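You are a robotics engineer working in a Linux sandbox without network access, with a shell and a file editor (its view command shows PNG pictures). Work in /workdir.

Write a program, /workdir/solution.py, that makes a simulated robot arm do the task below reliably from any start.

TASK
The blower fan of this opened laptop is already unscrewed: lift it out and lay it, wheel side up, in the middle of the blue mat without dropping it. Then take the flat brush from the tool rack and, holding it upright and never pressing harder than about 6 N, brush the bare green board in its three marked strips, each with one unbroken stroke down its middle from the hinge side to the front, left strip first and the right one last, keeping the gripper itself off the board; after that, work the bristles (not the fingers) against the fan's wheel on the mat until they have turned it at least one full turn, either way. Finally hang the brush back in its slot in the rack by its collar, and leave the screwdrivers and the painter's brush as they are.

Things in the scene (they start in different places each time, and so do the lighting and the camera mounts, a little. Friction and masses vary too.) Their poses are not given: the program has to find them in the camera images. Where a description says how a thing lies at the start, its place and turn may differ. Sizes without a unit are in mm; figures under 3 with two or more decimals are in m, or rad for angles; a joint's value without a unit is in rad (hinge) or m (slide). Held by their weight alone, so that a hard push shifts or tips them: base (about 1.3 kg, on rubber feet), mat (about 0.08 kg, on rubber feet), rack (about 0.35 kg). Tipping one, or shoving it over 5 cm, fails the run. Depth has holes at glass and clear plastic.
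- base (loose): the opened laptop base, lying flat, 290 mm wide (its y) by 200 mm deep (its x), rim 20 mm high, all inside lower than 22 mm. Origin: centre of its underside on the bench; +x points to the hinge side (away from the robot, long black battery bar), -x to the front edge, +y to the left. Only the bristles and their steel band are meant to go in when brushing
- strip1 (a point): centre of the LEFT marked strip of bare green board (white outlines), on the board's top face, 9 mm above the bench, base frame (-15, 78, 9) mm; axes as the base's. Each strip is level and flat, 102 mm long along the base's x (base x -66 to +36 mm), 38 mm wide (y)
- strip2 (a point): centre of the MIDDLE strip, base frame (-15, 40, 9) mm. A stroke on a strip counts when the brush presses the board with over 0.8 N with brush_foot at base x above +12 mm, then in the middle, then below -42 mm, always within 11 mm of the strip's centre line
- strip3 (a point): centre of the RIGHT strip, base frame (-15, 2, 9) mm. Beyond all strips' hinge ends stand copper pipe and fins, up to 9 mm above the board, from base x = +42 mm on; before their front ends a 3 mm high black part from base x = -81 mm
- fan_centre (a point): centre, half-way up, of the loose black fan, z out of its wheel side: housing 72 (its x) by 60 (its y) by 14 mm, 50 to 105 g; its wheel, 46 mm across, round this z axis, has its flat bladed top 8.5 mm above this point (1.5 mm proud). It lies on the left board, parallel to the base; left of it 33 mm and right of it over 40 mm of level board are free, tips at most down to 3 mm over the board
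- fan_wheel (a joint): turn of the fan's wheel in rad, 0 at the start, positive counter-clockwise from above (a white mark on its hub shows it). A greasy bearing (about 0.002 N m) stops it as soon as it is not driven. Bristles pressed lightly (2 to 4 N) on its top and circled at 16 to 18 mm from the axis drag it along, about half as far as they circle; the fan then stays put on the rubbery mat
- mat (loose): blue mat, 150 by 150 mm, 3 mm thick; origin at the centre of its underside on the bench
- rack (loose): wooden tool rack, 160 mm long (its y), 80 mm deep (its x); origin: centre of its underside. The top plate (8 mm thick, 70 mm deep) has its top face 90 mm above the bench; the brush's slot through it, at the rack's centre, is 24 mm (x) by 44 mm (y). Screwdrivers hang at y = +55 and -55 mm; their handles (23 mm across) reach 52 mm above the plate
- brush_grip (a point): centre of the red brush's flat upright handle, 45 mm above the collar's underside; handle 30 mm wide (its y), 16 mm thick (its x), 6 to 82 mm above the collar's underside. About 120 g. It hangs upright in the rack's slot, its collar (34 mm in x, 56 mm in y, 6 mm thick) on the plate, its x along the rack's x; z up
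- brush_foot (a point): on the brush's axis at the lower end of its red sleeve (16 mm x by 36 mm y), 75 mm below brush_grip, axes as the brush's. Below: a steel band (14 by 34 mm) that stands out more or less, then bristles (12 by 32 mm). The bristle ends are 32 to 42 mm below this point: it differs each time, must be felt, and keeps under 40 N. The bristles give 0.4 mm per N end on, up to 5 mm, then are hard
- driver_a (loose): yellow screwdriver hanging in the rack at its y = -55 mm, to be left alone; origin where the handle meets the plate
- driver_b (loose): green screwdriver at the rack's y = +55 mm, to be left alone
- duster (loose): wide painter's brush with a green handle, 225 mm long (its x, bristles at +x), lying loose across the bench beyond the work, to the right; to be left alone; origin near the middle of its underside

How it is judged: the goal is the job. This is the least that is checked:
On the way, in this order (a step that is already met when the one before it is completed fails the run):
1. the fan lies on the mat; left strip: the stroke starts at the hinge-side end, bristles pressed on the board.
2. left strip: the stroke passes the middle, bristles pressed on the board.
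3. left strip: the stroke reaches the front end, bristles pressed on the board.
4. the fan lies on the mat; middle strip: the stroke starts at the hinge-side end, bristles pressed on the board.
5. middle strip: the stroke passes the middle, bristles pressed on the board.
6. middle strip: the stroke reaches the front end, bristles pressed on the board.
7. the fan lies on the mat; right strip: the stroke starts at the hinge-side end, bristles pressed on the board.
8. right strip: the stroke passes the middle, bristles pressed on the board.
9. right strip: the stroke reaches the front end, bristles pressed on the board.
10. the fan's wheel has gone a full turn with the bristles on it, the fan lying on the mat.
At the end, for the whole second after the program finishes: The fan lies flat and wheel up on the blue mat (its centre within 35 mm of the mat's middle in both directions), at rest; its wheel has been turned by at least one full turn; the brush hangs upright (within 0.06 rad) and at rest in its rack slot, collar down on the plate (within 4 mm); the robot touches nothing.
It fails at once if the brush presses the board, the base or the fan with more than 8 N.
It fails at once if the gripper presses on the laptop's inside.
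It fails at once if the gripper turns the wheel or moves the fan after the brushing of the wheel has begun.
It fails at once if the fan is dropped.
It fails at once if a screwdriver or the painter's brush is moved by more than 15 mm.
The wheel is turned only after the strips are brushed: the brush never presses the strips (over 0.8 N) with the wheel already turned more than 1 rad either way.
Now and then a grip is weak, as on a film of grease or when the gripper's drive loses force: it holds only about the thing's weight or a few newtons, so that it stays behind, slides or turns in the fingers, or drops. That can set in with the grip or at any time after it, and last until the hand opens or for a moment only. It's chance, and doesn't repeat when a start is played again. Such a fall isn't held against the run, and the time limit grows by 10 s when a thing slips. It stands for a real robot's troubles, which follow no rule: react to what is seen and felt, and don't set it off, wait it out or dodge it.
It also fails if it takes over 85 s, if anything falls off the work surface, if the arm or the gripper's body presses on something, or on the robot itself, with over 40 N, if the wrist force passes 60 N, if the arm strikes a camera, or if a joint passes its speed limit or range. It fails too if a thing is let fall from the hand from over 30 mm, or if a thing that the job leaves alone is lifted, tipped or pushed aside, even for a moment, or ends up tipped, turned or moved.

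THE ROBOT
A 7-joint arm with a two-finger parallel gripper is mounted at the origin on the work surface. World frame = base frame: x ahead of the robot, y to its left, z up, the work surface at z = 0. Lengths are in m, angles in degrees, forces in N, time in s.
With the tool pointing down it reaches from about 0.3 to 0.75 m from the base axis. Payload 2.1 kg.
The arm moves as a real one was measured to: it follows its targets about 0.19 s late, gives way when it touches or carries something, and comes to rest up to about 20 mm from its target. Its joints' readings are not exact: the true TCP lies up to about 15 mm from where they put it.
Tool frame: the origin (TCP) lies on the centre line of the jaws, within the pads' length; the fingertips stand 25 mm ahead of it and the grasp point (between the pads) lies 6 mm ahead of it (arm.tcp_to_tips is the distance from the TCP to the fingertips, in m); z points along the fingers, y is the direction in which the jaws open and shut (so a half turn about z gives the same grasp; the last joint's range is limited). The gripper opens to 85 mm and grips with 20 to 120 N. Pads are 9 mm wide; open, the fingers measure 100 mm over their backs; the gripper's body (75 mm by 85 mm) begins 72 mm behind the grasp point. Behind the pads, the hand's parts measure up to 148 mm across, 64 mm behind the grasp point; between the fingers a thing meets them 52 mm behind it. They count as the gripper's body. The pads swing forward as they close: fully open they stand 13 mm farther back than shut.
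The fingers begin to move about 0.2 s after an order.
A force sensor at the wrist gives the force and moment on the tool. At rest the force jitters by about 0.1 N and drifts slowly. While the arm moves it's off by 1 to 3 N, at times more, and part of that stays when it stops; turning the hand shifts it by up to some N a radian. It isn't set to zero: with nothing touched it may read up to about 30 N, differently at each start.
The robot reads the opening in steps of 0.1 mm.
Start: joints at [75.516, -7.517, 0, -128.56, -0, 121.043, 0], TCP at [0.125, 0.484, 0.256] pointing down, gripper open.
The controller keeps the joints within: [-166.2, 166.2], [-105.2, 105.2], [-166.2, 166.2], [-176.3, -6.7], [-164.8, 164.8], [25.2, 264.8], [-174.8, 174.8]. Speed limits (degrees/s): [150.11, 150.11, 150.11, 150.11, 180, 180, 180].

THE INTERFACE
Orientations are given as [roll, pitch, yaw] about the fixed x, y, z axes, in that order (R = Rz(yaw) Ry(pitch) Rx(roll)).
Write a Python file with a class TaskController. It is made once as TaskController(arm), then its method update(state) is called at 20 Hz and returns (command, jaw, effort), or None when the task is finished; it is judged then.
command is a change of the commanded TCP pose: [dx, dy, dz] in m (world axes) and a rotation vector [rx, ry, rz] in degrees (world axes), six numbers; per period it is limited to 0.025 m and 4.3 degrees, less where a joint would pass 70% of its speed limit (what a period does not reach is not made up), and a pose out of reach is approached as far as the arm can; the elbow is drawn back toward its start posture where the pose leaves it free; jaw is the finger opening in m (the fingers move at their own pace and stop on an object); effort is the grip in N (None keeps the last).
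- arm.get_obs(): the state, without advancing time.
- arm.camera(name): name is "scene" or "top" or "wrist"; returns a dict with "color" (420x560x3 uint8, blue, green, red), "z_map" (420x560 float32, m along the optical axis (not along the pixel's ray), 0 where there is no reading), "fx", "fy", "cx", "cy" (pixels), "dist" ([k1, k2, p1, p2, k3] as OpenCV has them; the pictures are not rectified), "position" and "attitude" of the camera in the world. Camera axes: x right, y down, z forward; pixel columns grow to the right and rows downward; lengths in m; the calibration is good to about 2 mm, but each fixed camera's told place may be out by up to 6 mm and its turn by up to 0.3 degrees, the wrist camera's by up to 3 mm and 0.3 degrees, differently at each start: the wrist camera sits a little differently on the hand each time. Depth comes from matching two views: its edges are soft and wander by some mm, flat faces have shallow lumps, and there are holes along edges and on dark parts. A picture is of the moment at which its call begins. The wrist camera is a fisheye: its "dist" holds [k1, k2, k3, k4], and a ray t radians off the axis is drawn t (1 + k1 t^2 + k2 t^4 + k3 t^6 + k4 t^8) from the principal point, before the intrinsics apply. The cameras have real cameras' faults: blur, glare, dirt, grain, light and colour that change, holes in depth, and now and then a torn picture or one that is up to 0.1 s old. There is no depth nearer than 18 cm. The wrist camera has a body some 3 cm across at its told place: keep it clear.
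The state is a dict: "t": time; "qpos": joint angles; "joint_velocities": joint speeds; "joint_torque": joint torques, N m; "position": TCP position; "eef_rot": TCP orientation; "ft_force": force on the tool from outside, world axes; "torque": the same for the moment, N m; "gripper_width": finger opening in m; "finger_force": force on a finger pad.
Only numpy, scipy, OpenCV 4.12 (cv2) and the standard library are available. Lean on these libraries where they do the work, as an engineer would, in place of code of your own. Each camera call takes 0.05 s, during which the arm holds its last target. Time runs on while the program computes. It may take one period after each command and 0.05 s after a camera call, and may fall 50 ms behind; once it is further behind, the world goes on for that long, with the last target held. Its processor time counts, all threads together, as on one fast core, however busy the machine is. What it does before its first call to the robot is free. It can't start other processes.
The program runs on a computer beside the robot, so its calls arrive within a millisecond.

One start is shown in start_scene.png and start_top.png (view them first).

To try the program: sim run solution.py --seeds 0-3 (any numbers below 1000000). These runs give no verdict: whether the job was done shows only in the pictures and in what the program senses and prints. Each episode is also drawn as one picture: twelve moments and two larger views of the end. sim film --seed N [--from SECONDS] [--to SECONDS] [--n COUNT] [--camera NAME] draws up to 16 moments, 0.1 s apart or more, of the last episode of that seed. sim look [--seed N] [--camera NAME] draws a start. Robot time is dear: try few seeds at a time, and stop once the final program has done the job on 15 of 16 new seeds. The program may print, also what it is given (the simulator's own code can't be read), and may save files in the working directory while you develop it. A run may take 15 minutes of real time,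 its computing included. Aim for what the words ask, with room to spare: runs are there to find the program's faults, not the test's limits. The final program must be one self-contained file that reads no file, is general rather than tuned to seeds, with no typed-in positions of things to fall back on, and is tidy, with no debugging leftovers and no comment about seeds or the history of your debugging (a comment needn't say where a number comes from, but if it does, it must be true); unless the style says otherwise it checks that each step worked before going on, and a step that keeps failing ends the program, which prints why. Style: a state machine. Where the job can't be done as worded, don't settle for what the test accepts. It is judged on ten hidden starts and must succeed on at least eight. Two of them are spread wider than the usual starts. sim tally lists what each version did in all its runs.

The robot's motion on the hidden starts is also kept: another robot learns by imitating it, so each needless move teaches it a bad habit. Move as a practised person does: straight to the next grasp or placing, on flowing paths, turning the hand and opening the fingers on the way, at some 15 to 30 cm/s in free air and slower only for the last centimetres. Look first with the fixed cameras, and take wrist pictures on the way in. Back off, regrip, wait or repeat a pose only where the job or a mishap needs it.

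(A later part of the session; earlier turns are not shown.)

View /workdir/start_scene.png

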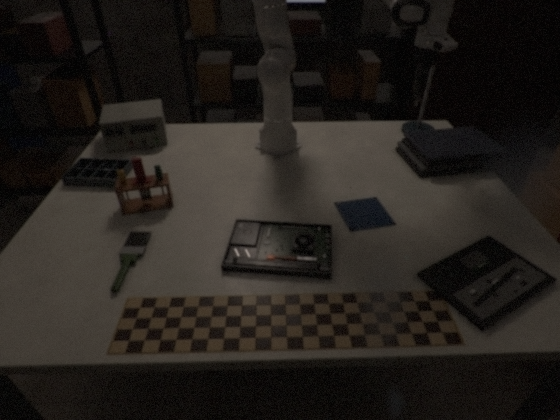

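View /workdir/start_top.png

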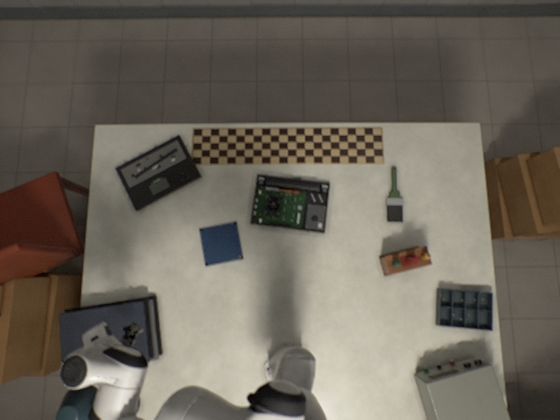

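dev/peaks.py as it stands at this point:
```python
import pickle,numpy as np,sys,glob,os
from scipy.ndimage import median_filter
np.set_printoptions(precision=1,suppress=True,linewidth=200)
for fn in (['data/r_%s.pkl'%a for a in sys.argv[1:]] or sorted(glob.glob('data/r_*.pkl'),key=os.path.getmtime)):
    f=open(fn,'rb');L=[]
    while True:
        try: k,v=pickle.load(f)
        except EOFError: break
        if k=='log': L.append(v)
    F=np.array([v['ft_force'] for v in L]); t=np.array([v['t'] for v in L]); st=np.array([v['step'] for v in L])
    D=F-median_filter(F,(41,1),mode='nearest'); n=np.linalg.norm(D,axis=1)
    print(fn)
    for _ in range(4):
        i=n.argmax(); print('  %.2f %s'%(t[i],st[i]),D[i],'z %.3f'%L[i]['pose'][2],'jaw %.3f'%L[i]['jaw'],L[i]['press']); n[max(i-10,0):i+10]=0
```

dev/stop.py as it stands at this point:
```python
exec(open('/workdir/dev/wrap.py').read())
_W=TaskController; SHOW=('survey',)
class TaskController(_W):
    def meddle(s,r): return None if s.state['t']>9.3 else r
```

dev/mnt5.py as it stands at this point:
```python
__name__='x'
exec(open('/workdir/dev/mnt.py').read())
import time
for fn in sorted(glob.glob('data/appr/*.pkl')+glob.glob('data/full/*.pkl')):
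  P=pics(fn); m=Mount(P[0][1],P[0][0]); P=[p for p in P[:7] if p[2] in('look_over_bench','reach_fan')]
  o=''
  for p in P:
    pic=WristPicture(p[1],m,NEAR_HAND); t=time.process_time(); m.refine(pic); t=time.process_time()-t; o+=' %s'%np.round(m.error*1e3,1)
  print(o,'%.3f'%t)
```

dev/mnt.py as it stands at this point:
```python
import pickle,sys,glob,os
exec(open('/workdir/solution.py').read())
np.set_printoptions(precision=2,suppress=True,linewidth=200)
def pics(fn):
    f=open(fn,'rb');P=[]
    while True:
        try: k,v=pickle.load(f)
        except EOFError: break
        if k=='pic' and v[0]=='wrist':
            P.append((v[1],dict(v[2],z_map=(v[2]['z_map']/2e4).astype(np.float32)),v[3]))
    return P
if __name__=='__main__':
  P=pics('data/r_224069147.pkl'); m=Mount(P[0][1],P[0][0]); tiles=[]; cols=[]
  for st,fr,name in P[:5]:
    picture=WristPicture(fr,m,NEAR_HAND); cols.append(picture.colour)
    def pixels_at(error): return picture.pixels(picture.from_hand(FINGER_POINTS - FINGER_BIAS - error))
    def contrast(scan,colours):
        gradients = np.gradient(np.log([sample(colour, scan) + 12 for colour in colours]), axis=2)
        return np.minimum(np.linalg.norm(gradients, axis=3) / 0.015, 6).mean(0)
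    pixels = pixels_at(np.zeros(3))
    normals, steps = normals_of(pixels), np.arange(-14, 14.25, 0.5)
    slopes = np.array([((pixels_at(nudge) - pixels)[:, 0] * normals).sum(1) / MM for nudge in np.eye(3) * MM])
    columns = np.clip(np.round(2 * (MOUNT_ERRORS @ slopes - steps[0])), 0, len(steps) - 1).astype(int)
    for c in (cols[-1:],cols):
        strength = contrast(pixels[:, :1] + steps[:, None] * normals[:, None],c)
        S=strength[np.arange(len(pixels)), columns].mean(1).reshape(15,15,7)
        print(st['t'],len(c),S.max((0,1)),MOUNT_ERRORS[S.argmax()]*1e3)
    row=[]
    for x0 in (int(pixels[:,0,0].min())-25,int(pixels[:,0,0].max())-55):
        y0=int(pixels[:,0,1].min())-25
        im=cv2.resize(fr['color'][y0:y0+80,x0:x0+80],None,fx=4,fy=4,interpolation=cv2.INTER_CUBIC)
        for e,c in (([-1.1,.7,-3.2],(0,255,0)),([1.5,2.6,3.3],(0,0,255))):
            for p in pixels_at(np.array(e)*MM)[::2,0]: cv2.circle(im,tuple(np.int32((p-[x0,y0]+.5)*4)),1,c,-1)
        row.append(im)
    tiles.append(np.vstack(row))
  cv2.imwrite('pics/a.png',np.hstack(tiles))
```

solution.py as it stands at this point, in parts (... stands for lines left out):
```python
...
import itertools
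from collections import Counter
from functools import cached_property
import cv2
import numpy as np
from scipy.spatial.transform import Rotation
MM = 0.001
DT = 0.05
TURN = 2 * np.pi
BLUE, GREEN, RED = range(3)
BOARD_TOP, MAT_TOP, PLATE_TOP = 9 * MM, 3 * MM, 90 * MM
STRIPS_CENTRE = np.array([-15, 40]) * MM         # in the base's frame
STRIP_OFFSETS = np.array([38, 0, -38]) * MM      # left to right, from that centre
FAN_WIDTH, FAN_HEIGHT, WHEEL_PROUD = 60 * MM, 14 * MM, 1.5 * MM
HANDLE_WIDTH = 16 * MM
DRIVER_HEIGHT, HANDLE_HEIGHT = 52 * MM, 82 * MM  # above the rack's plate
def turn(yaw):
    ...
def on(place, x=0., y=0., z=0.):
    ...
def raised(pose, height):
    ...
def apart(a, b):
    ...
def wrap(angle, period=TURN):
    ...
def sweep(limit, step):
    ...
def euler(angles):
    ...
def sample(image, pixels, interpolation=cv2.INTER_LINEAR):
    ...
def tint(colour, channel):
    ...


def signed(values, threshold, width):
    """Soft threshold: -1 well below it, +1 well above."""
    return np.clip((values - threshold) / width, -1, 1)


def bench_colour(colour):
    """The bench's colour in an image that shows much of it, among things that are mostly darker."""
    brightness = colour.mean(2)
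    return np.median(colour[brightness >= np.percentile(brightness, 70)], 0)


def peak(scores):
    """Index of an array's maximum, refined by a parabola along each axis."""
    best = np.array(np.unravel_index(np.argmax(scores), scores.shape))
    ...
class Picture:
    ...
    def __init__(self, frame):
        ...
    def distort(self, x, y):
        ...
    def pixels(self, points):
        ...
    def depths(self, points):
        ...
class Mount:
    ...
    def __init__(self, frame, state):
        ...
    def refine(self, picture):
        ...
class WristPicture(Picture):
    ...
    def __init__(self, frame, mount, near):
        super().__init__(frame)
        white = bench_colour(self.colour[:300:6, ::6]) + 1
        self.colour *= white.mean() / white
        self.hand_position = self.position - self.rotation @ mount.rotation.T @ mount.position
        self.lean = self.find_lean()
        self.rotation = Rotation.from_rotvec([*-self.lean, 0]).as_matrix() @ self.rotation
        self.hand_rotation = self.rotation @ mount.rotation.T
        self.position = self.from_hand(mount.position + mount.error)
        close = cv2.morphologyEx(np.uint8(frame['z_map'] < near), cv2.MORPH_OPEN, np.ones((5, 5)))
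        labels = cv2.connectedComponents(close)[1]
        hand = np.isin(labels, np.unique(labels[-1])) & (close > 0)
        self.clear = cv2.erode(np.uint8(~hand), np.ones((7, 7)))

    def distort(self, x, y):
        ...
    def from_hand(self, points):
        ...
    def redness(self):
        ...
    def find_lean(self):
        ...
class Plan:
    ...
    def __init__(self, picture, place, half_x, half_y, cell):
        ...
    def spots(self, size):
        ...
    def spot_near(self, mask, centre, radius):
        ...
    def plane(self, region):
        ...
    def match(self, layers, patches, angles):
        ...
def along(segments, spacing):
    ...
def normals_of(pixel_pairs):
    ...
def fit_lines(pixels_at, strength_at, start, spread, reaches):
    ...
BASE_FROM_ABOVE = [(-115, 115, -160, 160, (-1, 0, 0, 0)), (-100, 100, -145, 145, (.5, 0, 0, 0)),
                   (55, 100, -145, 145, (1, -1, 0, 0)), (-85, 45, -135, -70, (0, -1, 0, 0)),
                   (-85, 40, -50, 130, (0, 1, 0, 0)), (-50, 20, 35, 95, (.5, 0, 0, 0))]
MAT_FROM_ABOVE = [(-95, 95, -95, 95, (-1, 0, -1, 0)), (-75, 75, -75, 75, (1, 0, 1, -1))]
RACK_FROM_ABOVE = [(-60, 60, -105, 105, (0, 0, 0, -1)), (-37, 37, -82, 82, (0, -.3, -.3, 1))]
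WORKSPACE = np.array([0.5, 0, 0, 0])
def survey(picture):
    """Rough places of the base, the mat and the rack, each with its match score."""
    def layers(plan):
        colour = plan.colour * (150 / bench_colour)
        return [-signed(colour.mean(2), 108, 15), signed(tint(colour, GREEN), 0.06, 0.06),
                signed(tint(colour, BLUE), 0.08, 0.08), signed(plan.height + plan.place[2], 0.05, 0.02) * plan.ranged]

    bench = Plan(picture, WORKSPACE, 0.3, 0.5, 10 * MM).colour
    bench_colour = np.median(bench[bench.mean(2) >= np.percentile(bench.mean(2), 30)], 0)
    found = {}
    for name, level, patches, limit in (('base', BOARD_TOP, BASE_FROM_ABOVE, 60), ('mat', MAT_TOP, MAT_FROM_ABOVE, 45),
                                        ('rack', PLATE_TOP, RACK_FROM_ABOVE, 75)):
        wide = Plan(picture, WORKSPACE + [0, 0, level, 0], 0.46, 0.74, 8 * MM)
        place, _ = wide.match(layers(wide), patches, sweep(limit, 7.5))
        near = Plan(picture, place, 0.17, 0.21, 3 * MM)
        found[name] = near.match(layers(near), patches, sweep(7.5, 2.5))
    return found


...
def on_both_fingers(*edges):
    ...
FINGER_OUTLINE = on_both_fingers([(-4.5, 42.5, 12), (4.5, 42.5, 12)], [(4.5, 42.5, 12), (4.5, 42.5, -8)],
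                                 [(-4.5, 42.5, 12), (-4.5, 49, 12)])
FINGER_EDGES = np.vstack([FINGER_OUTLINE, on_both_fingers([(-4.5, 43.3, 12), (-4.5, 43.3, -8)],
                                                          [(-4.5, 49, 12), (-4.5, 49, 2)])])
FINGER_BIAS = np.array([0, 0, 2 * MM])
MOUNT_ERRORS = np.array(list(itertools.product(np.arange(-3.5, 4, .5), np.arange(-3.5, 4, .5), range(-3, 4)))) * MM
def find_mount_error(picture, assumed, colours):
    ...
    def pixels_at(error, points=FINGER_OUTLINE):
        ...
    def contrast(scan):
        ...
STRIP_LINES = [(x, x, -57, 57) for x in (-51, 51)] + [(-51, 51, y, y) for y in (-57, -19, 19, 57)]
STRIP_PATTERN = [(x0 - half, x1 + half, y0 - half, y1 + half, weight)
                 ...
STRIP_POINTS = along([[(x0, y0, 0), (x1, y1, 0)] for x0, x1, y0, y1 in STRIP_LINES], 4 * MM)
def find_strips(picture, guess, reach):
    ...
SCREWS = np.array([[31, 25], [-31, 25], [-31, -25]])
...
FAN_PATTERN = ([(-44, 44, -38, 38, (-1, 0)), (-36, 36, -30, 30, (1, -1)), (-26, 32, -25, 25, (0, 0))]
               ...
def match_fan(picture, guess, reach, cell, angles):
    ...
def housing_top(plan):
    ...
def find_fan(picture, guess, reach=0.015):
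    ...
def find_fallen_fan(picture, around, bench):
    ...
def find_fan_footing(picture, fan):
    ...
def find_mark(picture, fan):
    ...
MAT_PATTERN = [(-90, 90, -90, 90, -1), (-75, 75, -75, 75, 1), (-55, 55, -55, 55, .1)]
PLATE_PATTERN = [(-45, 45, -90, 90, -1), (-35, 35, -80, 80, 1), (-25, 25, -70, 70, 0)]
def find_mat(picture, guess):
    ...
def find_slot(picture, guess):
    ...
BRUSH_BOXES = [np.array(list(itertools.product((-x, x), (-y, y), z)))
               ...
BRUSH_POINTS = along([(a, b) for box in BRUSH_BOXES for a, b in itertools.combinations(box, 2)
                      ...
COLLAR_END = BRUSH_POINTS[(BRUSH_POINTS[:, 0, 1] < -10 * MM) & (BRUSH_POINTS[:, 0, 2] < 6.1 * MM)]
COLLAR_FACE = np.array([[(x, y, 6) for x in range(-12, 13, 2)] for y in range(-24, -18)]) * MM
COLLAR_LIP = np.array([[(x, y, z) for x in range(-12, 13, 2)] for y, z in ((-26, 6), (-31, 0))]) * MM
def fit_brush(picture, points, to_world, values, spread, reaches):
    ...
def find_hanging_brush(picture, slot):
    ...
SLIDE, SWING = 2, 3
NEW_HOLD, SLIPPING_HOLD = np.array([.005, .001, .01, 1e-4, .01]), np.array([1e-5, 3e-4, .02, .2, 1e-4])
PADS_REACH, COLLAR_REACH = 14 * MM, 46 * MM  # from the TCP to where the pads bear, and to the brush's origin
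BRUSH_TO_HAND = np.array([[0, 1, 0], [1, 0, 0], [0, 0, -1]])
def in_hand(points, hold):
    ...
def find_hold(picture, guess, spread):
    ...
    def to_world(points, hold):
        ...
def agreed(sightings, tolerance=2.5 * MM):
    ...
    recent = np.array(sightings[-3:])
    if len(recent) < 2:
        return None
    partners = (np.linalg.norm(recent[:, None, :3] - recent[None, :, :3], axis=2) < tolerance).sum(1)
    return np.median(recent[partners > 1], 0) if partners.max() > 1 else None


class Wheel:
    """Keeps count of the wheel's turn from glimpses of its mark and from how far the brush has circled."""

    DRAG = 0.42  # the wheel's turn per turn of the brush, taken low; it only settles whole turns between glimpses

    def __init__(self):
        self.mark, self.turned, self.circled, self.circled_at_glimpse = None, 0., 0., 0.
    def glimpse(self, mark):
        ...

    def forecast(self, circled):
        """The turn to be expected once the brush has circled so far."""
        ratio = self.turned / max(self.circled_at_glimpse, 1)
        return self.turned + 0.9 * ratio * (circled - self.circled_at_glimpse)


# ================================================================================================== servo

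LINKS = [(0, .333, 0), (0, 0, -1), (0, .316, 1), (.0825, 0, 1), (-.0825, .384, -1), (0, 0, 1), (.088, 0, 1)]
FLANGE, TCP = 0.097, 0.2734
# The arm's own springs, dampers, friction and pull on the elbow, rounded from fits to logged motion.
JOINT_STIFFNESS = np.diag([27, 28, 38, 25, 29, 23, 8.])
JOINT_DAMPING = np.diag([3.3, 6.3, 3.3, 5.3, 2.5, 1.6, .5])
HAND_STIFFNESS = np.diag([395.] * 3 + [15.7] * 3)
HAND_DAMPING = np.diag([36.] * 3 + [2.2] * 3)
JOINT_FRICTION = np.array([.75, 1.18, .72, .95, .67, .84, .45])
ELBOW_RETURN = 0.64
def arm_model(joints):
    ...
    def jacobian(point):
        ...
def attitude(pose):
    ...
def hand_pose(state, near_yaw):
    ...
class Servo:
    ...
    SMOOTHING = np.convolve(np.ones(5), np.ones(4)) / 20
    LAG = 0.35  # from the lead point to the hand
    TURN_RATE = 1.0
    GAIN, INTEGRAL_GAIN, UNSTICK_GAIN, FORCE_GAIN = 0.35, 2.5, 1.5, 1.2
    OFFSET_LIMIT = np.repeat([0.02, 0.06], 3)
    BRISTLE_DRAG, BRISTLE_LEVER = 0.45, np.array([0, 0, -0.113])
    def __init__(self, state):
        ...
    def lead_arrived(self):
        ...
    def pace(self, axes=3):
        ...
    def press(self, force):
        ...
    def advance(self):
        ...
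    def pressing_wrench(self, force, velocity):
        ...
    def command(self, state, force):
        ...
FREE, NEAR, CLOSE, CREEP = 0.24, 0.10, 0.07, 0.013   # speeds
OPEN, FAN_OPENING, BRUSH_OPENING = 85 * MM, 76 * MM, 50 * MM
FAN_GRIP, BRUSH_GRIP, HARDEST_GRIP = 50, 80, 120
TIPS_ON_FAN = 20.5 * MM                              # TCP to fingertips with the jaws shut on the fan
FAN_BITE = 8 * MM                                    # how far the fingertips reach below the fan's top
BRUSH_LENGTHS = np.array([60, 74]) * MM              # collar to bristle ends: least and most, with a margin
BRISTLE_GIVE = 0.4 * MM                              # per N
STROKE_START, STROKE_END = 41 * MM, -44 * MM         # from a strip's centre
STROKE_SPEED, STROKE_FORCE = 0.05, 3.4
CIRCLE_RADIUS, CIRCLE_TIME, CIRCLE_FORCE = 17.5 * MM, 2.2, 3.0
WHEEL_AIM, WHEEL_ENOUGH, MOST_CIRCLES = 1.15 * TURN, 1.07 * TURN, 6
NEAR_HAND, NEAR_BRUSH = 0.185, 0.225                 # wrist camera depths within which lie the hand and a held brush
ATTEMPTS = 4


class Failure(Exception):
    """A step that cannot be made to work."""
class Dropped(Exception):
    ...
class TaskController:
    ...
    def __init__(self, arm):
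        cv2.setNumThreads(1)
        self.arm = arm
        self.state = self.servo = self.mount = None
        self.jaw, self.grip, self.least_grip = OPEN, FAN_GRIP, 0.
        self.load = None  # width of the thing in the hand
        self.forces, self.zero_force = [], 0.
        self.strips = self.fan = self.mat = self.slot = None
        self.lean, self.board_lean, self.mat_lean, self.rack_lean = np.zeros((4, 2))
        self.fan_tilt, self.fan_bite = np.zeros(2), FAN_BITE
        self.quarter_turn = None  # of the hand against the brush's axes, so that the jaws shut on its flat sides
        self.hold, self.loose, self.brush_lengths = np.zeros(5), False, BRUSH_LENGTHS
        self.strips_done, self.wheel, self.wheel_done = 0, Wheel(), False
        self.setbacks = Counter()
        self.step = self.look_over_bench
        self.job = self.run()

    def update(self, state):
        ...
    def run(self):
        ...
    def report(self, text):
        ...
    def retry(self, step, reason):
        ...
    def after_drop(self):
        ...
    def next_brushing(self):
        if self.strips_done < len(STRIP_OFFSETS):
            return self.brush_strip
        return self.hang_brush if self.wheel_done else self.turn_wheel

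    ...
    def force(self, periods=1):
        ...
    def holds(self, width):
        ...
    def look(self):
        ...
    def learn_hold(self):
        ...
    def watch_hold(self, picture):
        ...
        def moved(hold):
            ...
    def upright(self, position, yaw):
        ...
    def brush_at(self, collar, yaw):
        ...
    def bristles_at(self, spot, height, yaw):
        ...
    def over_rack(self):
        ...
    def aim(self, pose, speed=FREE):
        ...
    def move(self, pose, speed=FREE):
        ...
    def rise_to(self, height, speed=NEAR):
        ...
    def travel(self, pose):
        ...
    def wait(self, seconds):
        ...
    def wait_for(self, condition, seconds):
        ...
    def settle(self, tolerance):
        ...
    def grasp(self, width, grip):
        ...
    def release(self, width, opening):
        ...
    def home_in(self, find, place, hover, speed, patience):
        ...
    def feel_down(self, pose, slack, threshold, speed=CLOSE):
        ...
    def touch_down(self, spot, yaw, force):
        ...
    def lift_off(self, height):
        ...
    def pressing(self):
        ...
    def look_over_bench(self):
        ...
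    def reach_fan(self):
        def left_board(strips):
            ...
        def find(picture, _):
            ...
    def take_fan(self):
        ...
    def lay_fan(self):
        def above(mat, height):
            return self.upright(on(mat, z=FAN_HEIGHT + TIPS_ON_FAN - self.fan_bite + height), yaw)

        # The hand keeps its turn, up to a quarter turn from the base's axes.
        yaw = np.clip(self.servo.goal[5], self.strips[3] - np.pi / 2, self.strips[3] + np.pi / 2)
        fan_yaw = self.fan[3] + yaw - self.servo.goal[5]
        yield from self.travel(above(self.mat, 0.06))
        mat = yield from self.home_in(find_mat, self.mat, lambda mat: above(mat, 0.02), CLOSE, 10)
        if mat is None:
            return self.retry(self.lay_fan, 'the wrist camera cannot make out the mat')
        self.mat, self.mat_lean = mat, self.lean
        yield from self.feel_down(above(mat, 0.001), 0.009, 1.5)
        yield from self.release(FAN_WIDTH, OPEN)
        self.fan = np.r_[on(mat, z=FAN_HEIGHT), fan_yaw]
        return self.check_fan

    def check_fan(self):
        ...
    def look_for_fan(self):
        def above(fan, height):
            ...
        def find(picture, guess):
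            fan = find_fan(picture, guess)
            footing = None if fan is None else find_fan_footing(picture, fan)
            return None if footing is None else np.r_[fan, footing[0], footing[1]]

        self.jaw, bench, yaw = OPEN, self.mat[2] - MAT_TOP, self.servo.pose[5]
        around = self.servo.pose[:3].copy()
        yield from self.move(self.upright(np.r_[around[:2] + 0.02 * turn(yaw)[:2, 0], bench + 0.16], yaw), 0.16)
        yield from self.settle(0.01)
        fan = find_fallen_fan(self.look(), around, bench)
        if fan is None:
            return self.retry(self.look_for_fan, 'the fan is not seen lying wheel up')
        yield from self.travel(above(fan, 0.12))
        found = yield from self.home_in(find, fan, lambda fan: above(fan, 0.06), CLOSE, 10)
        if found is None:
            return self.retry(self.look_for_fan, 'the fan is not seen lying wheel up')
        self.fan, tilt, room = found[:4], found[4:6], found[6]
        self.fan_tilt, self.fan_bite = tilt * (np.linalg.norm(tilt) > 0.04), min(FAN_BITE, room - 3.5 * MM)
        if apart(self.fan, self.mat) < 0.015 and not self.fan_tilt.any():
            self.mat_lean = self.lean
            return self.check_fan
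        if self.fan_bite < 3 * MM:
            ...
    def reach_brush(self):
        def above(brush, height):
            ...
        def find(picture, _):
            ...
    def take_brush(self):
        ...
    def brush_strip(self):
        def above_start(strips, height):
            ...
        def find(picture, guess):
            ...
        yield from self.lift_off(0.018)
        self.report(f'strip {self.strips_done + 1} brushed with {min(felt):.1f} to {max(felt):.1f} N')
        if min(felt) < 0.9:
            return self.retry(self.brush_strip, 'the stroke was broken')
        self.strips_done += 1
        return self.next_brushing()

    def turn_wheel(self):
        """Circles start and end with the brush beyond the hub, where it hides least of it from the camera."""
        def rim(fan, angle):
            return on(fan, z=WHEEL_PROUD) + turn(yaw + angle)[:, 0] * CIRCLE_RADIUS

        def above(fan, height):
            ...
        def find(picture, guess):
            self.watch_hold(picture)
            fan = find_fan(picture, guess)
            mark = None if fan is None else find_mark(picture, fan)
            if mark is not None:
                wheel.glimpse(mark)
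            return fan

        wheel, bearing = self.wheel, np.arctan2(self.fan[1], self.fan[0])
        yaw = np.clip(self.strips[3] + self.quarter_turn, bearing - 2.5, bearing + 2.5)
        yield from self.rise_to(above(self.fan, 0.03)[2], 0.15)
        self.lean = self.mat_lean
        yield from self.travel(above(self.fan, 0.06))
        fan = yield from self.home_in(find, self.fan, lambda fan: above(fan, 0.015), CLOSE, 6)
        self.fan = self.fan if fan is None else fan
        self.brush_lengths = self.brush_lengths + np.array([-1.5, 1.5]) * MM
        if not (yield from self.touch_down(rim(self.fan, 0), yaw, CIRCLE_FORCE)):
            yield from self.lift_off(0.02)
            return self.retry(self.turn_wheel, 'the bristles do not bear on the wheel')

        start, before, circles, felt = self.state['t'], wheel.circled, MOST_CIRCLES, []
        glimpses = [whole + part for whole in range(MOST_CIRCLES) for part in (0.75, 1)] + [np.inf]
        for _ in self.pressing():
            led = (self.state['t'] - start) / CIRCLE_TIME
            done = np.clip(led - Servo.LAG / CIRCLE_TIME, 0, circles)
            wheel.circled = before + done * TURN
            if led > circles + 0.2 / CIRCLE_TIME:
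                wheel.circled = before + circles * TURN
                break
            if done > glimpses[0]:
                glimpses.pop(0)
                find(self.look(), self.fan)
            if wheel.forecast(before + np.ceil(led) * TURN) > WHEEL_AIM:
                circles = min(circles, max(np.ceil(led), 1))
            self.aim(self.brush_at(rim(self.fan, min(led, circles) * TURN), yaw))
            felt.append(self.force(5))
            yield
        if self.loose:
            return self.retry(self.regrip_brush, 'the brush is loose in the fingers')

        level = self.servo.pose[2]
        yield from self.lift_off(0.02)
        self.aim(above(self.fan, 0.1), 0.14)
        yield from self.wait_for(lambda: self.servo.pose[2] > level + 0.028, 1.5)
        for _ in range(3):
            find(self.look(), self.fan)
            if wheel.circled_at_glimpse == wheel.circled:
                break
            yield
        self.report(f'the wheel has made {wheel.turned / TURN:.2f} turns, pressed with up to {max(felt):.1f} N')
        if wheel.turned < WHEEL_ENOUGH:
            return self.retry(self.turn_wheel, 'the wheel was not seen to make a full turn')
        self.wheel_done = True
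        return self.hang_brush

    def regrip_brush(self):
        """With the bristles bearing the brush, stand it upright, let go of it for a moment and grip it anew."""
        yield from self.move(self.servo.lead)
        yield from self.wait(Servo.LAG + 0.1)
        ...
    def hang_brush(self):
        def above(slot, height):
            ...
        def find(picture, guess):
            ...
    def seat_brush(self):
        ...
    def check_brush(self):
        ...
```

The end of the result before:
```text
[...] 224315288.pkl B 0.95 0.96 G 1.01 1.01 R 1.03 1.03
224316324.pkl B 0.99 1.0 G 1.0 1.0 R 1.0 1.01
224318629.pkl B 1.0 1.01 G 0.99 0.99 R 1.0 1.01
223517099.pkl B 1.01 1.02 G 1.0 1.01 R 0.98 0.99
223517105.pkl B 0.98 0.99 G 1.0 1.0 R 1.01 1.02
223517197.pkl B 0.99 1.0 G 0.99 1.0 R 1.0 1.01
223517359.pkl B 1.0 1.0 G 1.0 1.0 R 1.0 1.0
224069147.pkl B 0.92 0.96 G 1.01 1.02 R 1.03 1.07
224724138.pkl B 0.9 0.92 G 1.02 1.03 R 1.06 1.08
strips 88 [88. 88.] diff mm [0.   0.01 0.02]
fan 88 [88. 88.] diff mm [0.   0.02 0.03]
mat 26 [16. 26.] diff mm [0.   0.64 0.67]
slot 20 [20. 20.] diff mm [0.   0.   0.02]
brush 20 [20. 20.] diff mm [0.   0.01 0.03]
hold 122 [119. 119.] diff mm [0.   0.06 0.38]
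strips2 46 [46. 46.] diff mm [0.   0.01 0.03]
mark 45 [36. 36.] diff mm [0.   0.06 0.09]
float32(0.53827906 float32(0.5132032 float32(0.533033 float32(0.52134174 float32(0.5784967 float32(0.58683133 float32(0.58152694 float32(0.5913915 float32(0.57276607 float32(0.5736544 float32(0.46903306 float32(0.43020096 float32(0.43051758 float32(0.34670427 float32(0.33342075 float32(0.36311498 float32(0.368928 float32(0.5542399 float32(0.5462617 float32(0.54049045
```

```bash
cd /workdir && python3 - <<'E'
s=open('solution.py').read()
s=s.replace('''def bench_colour(colour):
    """The bench's colour in an image that shows much of it, among things that are mostly darker."""
    brightness = colour.mean(2)
    return np.median(colour[brightness >= np.percentile(brightness, 70)], 0)''','''def bench_colour(colour, covered):
    """The bench's colour in an image of which darker things cover up to so many per cent."""
    brightness = colour.mean(2)
    return np.median(colour[brightness >= np.percentile(brightness, covered)], 0)''')
s=s.replace("bench_colour(self.colour[:300:6, ::6]) + 1","bench_colour(self.colour[:300:6, ::6], 70) + 1")
s=s.replace("plan.colour * (150 / bench_colour)","plan.colour * (150 / white)")
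s=s.replace('''    bench = Plan(picture, WORKSPACE, 0.3, 0.5, 10 * MM).colour
    bench_colour = np.median(bench[bench.mean(2) >= np.percentile(bench.mean(2), 30)], 0)
''','''    white = bench_colour(Plan(picture, WORKSPACE, 0.3, 0.5, 10 * MM).colour, 30)
''')
old=s[s.index("        mat = yield from self.home_in(find_mat"):s.index("        return self.check_fan\n\n    def check_fan")]
new='''        mat = yield from self.home_in(find_mat, self.mat, lambda mat: above(mat, 0.02), CLOSE, 6)
        if mat is None:
            self.report('the wrist camera cannot make out the mat; going by the top camera')
        self.mat, self.mat_lean = self.mat if mat is None else mat, self.lean
        yield from self.feel_down(above(self.mat, 0.001), 0.009, 1.5)
        yield from self.release(FAN_WIDTH, OPEN)
        self.fan = np.r_[on(self.mat, z=FAN_HEIGHT), fan_yaw]
'''
s=s.replace(old,new)
open('solution.py','w').write(s)
E
awk 'length>120' solution.py; grep -n bench_colour solution.py; sim run solution.py --seeds 406,500-502 | grep -v drawn; sim run solution.py --seeds 503-507 | grep -v drawn
```

```text
81:def bench_colour(colour, covered):
149:        white = bench_colour(self.colour[:300:6, ::6], 70) + 1
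325:    white = bench_colour(Plan(picture, WORKSPACE, 0.3, 0.5, 10 * MM).colour, 30)
seed 406: ran (52.16 s, 0.51 s of it while the program computed)
  peaks (forces smoothed over 0.04 s; joint_speed as a share of its limit): {'wrist_N': 5.32, 'joint_speed': 0.25}
  printed:
      6.2 s  the fan slipped from the fingers; going on with look_for_fan
     14.0 s  the fan lies wheel up, 2 mm from the middle of the mat
     26.0 s  strip 1 brushed with 2.7 to 4.1 N
     29.7 s  strip 2 brushed with 2.3 to 3.6 N
     33.5 s  strip 3 brushed with 2.6 to 3.6 N
     44.3 s  the wheel has made 1.43 turns, pressed with up to 4.0 N
     50.8 s  done: the brush hangs 1.1 mm from the middle of its slot
seed 500: ran (48.72 s, 0.22 s of it while the program computed)
  peaks (forces smoothed over 0.04 s; joint_speed as a share of its limit): {'wrist_N': 5.07, 'joint_speed': 0.27}
  printed:
     10.7 s  the fan lies wheel up, 1 mm from the middle of the mat
     22.3 s  strip 1 brushed with 2.8 to 4.2 N
     26.1 s  strip 2 brushed with 2.7 to 3.7 N
     29.8 s  strip 3 brushed with 2.4 to 4.8 N
     40.7 s  the wheel has made 1.49 turns, pressed with up to 4.2 N
     47.4 s  done: the brush hangs 2.5 mm from the middle of its slot
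seed 501: ran (48.93 s, 0.38 s of it while the program computed)
  peaks (forces smoothed over 0.04 s; joint_speed as a share of its limit): {'wrist_N': 5.44, 'joint_speed': 0.28}
  printed:
      8.9 s  the fan lies wheel up, 1 mm from the middle of the mat
     22.3 s  strip 1 brushed with 2.9 to 4.1 N
     26.0 s  strip 2 brushed with 2.7 to 4.0 N
     29.7 s  strip 3 brushed with 2.8 to 3.8 N
     40.4 s  the wheel has made 1.26 turns, pressed with up to 4.1 N
     47.6 s  done: the brush hangs 1.2 mm from the middle of its slot
seed 502: ran (51.17 s, 0.22 s of it while the program computed)
  peaks (forces smoothed over 0.04 s; joint_speed as a share of its limit): {'wrist_N': 4.36, 'joint_speed': 0.24}
  printed:
     10.7 s  the fan lies wheel up, 1 mm from the middle of the mat
     23.2 s  strip 1 brushed with 2.7 to 4.1 N
     27.0 s  strip 2 brushed with 2.8 to 4.0 N
     30.8 s  strip 3 brushed with 2.6 to 4.5 N
     42.3 s  the wheel has made 1.34 turns, pressed with up to 4.3 N
     49.8 s  done: the brush hangs 2.0 mm from the middle of its slot
4 run
seed 503: ran (49.71 s, 0.21 s of it while the program computed)
  peaks (forces smoothed over 0.04 s; joint_speed as a share of its limit): {'wrist_N': 4.07, 'joint_speed': 0.25}
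  printed:
     10.4 s  the fan lies wheel up, 2 mm from the middle of the mat
     22.8 s  strip 1 brushed with 2.5 to 3.7 N
     26.5 s  strip 2 brushed with 2.9 to 3.7 N
     30.2 s  strip 3 brushed with 2.7 to 3.6 N
     41.4 s  the wheel has made 1.76 turns, pressed with up to 4.2 N
     48.4 s  done: the brush hangs 1.8 mm from the middle of its slot
seed 504: ran (50.05 s, 0.2 s of it while the program computed)
  peaks (forces smoothed over 0.04 s; joint_speed as a share of its limit): {'wrist_N': 3.95, 'joint_speed': 0.34}
  printed:
     10.2 s  the fan lies wheel up, 1 mm from the middle of the mat
     22.9 s  strip 1 brushed with 2.3 to 4.1 N
     26.8 s  strip 2 brushed with 2.7 to 3.7 N
     30.8 s  strip 3 brushed with 2.9 to 3.9 N
     41.5 s  the wheel has made 1.31 turns, pressed with up to 4.4 N
     48.7 s  done: the brush hangs 2.4 mm from the middle of its slot
seed 505: ran (58.04 s, 0.24 s of it while the program computed)
  peaks (forces smoothed over 0.04 s; joint_speed as a share of its limit): {'wrist_N': 6.65, 'joint_speed': 0.3}
  printed:
     10.9 s  the fan lies wheel up, 1 mm from the middle of the mat
     23.2 s  strip 1 brushed with 2.7 to 4.1 N
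     27.0 s  strip 2 brushed with 2.6 to 3.7 N
     30.9 s  strip 3 brushed with 2.8 to 3.8 N
     49.2 s  the wheel has made 1.86 turns, pressed with up to 4.4 N
     56.7 s  done: the brush hangs 1.4 mm from the middle of its slot
seed 506: ran (48.02 s, 0.32 s of it while the program computed)
  peaks (forces smoothed over 0.04 s; joint_speed as a share of its limit): {'wrist_N': 4.2, 'joint_speed': 0.24}
  printed:
     10.8 s  the fan lies wheel up, 1 mm from the middle of the mat
     22.6 s  strip 1 brushed with 2.9 to 3.9 N
     26.4 s  strip 2 brushed with 2.4 to 3.6 N
     30.1 s  strip 3 brushed with 2.8 to 4.1 N
     39.6 s  the wheel has made 1.24 turns, pressed with up to 4.8 N
     46.7 s  done: the brush hangs 2.6 mm from the middle of its slot
seed 507: ran (50.74 s, 0.39 s of it while the program computed)
  peaks (forces smoothed over 0.04 s; joint_speed as a share of its limit): {'wrist_N': 5.46, 'joint_speed': 0.27}
  printed:
      9.9 s  the fan lies wheel up, 1 mm from the middle of the mat
     23.4 s  strip 1 brushed with 2.8 to 3.5 N
     27.1 s  strip 2 brushed with 2.8 to 3.8 N
     30.8 s  strip 3 brushed with 2.5 to 3.8 N
     42.0 s  the wheel has made 1.50 turns, pressed with up to 4.2 N
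     49.4 s  done: the brush hangs 1.4 mm from the middle of its slot
5 run
```

```bash
cd /workdir && mv data/r_*.pkl data/appr/; sim run dev/wrap.py --seeds 505 | grep -v drawn; python3 dev/peaks.py; python3 - <<'E'
import pickle,glob,numpy as np
np.set_printoptions(precision=4,suppress=True)
f=open(glob.glob('data/r_*.pkl')[0],'rb')
while True:
    try: k,v=pickle.load(f)
    except EOFError: break
    if k=='note' and v[0]>31 and v[1][0] in('find_mark','find_fan'): print(round(v[0],2),v[1][0],v[1][1] if v[1][0]=='find_fan' or v[1][1] is None else round(np.degrees(v[1][1])))
E
```

```text
seed 505: ran (55.03 s, 0.38 s of it while the program computed)
  peaks (forces smoothed over 0.04 s; joint_speed as a share of its limit): {'wrist_N': 4.55, 'joint_speed': 0.3}
  printed:
    /workdir/data/r_225217043.pkl
     11.0 s  the fan lies wheel up, 1 mm from the middle of the mat
     21.3 s  the brush is loose in the fingers; going on with regrip_brush
     27.0 s  strip 1 brushed with 2.3 to 3.8 N
     30.8 s  strip 2 brushed with 2.8 to 3.8 N
     34.5 s  strip 3 brushed with 3.0 to 3.9 N
     46.2 s  the wheel has made 1.42 turns, pressed with up to 4.1 N
     53.7 s  done: the brush hangs 2.3 mm from the middle of its slot
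1 run
data/r_225217043.pkl
  52.62 seat_brush [-0.9 -0.7  5.5] z 0.142 jaw 0.050 None
  10.22 lay_fan [-1.2  1.8  4.9] z 0.035 jaw 0.085 None
  10.88 check_fan [-2.3 -0.6 -3.2] z 0.059 jaw 0.085 None
  3.02 reach_fan [0.4 2.2 3. ] z 0.200 jaw 0.085 None
37.33 find_fan [ 0.3795 -0.4366  0.0219  0.1659]
37.33 find_mark 13
37.52 find_fan [ 0.3792 -0.4366  0.0218  0.1708]
37.52 find_mark 11
37.73 find_fan [ 0.3792 -0.4371  0.0221  0.1706]
37.73 find_mark 8
40.83 find_fan [ 0.3799 -0.4366  0.0223  0.1721]
40.83 find_mark 147
41.33 find_fan [ 0.3798 -0.4367  0.022   0.1742]
41.33 find_mark -176
42.98 find_fan [ 0.3796 -0.4349  0.0223  0.1715]
42.98 find_mark None
43.58 find_fan [ 0.3782 -0.4383  0.0219  0.1631]
43.58 find_mark 10
45.23 find_fan [ 0.3798 -0.4367  0.0224  0.1671]
45.23 find_mark 134
46.17 find_fan [ 0.3795 -0.4366  0.022   0.1686]
46.17 find_mark 165
```

```bash
cd /workdir && mv data/r_*.pkl data/full/; cat > dev/stop.py <<'E'
exec(open('/workdir/dev/wrap.py').read())
_W=TaskController
class TaskController(_W):
    def meddle(s,r): return None if s.wheel_done else r
E
sim run dev/stop.py --seeds 503,506 | grep 'seed\|wheel\|pkl'; mv data/r_*.pkl data/full/; cat > dev/marks.py <<'E'
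__name__='x'
exec(open('/workdir/dev/mnt.py').read())
rows=[]
for fn in sorted(glob.glob('data/full/r_*.pkl')):
  f=open(fn,'rb'); P=[];N=[]
  while True:
    try: k,v=pickle.load(f)
    except EOFError: break
    if k=='pic' and v[0]=='wrist': P.append((v[1],dict(v[2],z_map=(v[2]['z_map']/2e4).astype(np.float32)),v[3],v[4]))
    if k=='note' and v[1][0]=='find_fan' and v[1][1] is not None: N.append(v)
  m=Mount(P[0][1],P[0][0]); row=[]; o=fn[-13:]
  for st,fr,step,err in P:
    if step not in('check_fan','turn_wheel'): continue
    m.error=err; p=WristPicture(fr,m,.225 if step=='turn_wheel' else .185)
    fan=find_fan(p,N[-1][1][1],.025)
    if fan is None: o+=' X'; continue
    k=find_mark(p,fan); o+=' %s'%(k if k is None else round(np.degrees(k)))
    im=cv2.resize(np.uint8(np.clip(Plan(p,np.r_[on(fan,z=WHEEL_PROUD),0],.015,.015,.5*MM).colour*1.6,0,255)),(122,122))
    if k is not None: cv2.circle(im,(int(61+np.sin(k)*52),int(61+np.cos(k)*52)),3,(0,255,0),-1)
    row.append(im)
  print(o); rows.append(np.hstack((row+[im*0]*13)[:13]))
cv2.imwrite('pics/a.png',np.vstack(rows))
E
python3 dev/marks.py
```

View /workdir/pics/a.png

```text
seed 503: ran (43.01 s, 0.31 s of it while the program computed)
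    /workdir/data/r_225357865.pkl
     10.5 s  the fan lies wheel up, 2 mm from the middle of the mat
     41.7 s  the wheel has made 1.53 turns, pressed with up to 3.7 N
seed 506: ran (47.38 s, 0.23 s of it while the program computed)
    /workdir/data/r_225358000.pkl
     10.9 s  the fan lies wheel up, 1 mm from the middle of the mat
     46.0 s  the wheel has made 1.34 turns, pressed with up to 4.0 N
seed 503 drawn, picture: /workdir/pics/film_109_503.png
seed 506 drawn, picture: /workdir/pics/film_109_506.png
223517099.pkl 4 8 8 2 133 None None -18 107 135
223517105.pkl -3 -6 -5 -5 None 156 -68 -21 83 128
223517197.pkl -1 4 4 3 129 159 None -30 None 118
223517359.pkl -3 12 6 5 126 -180 None 0 123 155
224069147.pkl -8 -8 -9 -7 None 165 -70 None None 136
225217043.pkl 14 13 11 7 147 177 None 10 133 166
225357865.pkl -1 -1 -5 -9 None None -33 3 None -171
225358000.pkl -11 -6 -8 -5 109 None None -36 92 116
```

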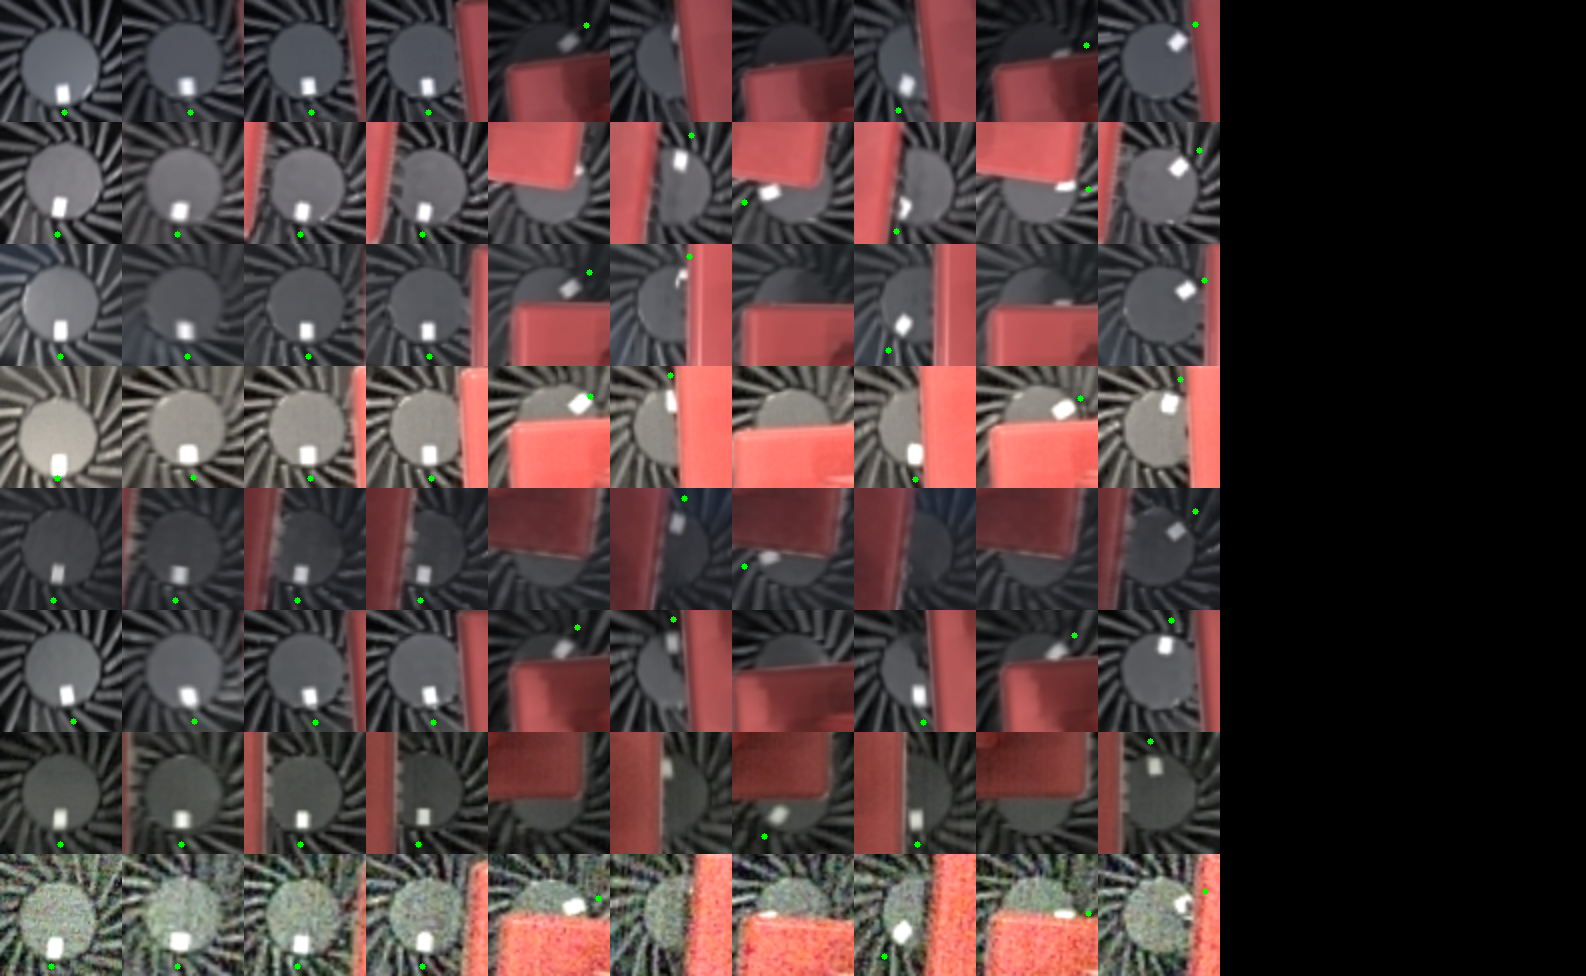

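```bash
cd /workdir && python3 - <<'E'
import pickle,numpy as np,itertools
for id in (225358000,):
    f=open(f'data/full/r_{id}.pkl','rb');L=[]
    while True:
        try: k,v=pickle.load(f)
        except EOFError: break
        if k=='log': L.append((v['step'],v['t'],v['finger_force']))
    for s,g in itertools.groupby(L,key=lambda x:x[0]): g=list(g); print(s,round(g[0][1],1),round(g[-1][1],1))
E
ls pics/*_50[356].png
```

```text
look_over_bench 0.0 0.0
reach_fan 0.5 4.1
take_fan 4.2 5.9
lay_fan 6.0 10.3
check_fan 10.3 10.8
reach_brush 10.9 15.4
take_brush 15.5 17.2
brush_strip 17.3 20.9
regrip_brush 20.9 23.4
brush_strip 23.4 34.7
turn_wheel 34.8 46.0
hang_brush 46.0 46.0
pics/film_106_503.png
pics/film_106_505.png
pics/film_106_506.png
pics/film_107_505.png
pics/film_109_503.png
pics/film_109_506.png
```

```bash
cd /workdir && python3 - <<'E'
s=open('solution.py').read()
a=s.index("class Wheel:"); b=s.index("# ================================================================================================== servo")
s=s[:a]+'''DRAGS = np.arange(0, 0.58, 0.005)


def wheel_drag(glimpses):
    """The wheel's turn per turn of the brush on which most glimpses (brush's angle, mark's bearing) agree.

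    False glimpses are outvoted; where the glimpses leave a choice, the smallest drag is taken.
    """
    circled, marks = np.reshape(glimpses, (-1, 2)).T
    starts = marks - DRAGS[:, None] * circled
    votes = np.exp(12 * (np.cos(starts[:, :, None] - starts[:, None]) - 1)).sum((1, 2))
    return DRAGS[np.argmax(votes - 0.1 * DRAGS)]


'''+s[b:]
s=s.replace("WHEEL_AIM, WHEEL_ENOUGH, MOST_CIRCLES = 1.15 * TURN, 1.07 * TURN, 6","WHEEL_AIM, WHEEL_ENOUGH, MOST_CIRCLES = 1.18, 1.1, 6  # turns")
s=s.replace("self.strips_done, self.wheel, self.wheel_done = 0, Wheel(), False","self.strips_done, self.wheel_turns, self.wheel_done = 0, 0., False")
s=s.replace('''                wheel.glimpse(mark)
''','''                glimpses.append((circled * TURN, mark))
''')
s=s.replace('''        wheel, bearing = self.wheel, np.arctan2(self.fan[1], self.fan[0])
''','''        glimpses, circled, bearing = [], 0., np.arctan2(self.fan[1], self.fan[0])
''')
a=s.index("        start, before, circles, felt ="); b=s.index("        self.wheel_done = True")
s=s[:a]+'''        start, circles, drag, felt = self.state['t'], MOST_CIRCLES, 0., []
        looks = [whole + part for whole in range(MOST_CIRCLES) for part in (0.75, 1)] + [np.inf]
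        for _ in self.pressing():
            led = (self.state['t'] - start) / CIRCLE_TIME
            circled = np.clip(led - Servo.LAG / CIRCLE_TIME, 0, circles)
            if led > circles + 0.2 / CIRCLE_TIME:
                circled = circles
                break
            if circled > looks[0]:
                looks.pop(0)
                find(self.look(), self.fan)
                drag = wheel_drag(glimpses)
            if self.wheel_turns + drag * np.ceil(led) > WHEEL_AIM:
                circles = min(circles, np.ceil(led))
            self.aim(self.brush_at(rim(self.fan, min(led, circles) * TURN), yaw))
            felt.append(self.force(5))
            yield
        if self.loose:
            self.wheel_turns += drag * np.floor(circled)
            return self.retry(self.regrip_brush, 'the brush is loose in the fingers')

        level = self.servo.pose[2]
        yield from self.lift_off(0.02)
        self.aim(above(self.fan, 0.1), 0.14)
        yield from self.wait_for(lambda: self.servo.pose[2] > level + 0.028, 1.5)
        for _ in range(2):
            find(self.look(), self.fan)
            yield
        self.wheel_turns += wheel_drag(glimpses) * circled
        self.report(f'{circled:.0f} circles with up to {max(felt):.1f} N; the wheel is at {self.wheel_turns:.2f} turns')
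        if self.wheel_turns < WHEEL_ENOUGH:
            return self.retry(self.turn_wheel, 'the wheel was not seen to make a full turn')
'''+s[b:]
open('solution.py','w').write(s)
E
awk 'length>120' solution.py; grep -n "wheel\b\|Wheel" solution.py | grep -v "'" ; cat > dev/wt.py <<'E'
exec(open('solution.py').read())
N=None
S=[[8,8,2,133,N,N,-18,107,135],[-6,-5,-5,N,156,-68,-21,83,128],[4,4,3,129,159,N,-30,N,118],[12,6,5,126,-180,N,0,123,155],[-8,-9,-7,N,165,-70,N,N,136],[13,11,7,147,177,N,10,133,166],[-1,-5,-9,N,N,-33,3,N,-171],[-6,-8,-5,109,N,N,-36,92,116]]
C=[0,0,0,.76,1.01,1.76,2.01,2.76,3,3]; rng=np.random.default_rng(0)
print(wheel_drag([]),wheel_drag([(0,1),(0,1.02)]))
for s in S:
    s=s+s[-1:]; g=[(c*TURN,np.radians(m)) for c,m in zip(C,s) if m is not N]
    E=[];F=[]
    for _ in range(500):
        h=np.array(g); h[rng.integers(len(h)),1]=rng.uniform(-3.14,3.14); E.append(3*wheel_drag(h)); F.append(3*wheel_drag(h[h[:,0]<2.8*TURN]))
    print('direct %.2f fit %.2f at 2: %.2f | one false: final'%((s[-1]-s[1])%360/360+1,3*wheel_drag(g),3*wheel_drag([x for x in g if x[0]<2.1*TURN])),np.percentile(E,[0,2,98,100]).round(2),'forecast short %.2f'%np.mean(np.array(F)<1.18))
print('stuck',wheel_drag([(c*TURN,rng.normal(0,.1)) for c in C]),'slow',wheel_drag([(c*TURN,c*TURN*.14+rng.normal(0,.1)) for c in C]))
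E
python3 dev/wt.py
```

```text
433:    """The fan, lying wheel up at any turn on the bench, the mat or the laptop, or None."""
804:        return self.hang_brush if self.wheel_done else self.turn_wheel
1191:    def turn_wheel(self):
0.0 0.0
direct 1.35 fit 1.36 at 2: 1.40 | one false: final [1.35 1.35 1.38 1.4 ] forecast short 0.00
direct 1.37 fit 1.36 at 2: 1.41 | one false: final [1.35 1.36 1.38 1.4 ] forecast short 0.00
direct 1.32 fit 1.32 at 2: 1.35 | one false: final [1.3  1.3  1.34 1.35] forecast short 0.00
direct 1.41 fit 1.43 at 2: 1.46 | one false: final [1.41 1.41 1.44 1.46] forecast short 0.00
direct 1.40 fit 1.40 at 2: 1.41 | one false: final [0.4  1.38 1.41 1.42] forecast short 0.16
direct 1.43 fit 1.44 at 2: 1.48 | one false: final [1.42 1.42 1.46 1.47] forecast short 0.00
direct 1.54 fit 1.54 at 2: 1.54 | one false: final [0.54 1.52 1.56 1.56] forecast short 0.22
direct 1.34 fit 1.35 at 2: 1.36 | one false: final [0.33 1.34 1.37 1.38] forecast short 0.01
stuck 0.005 slow 0.14
```

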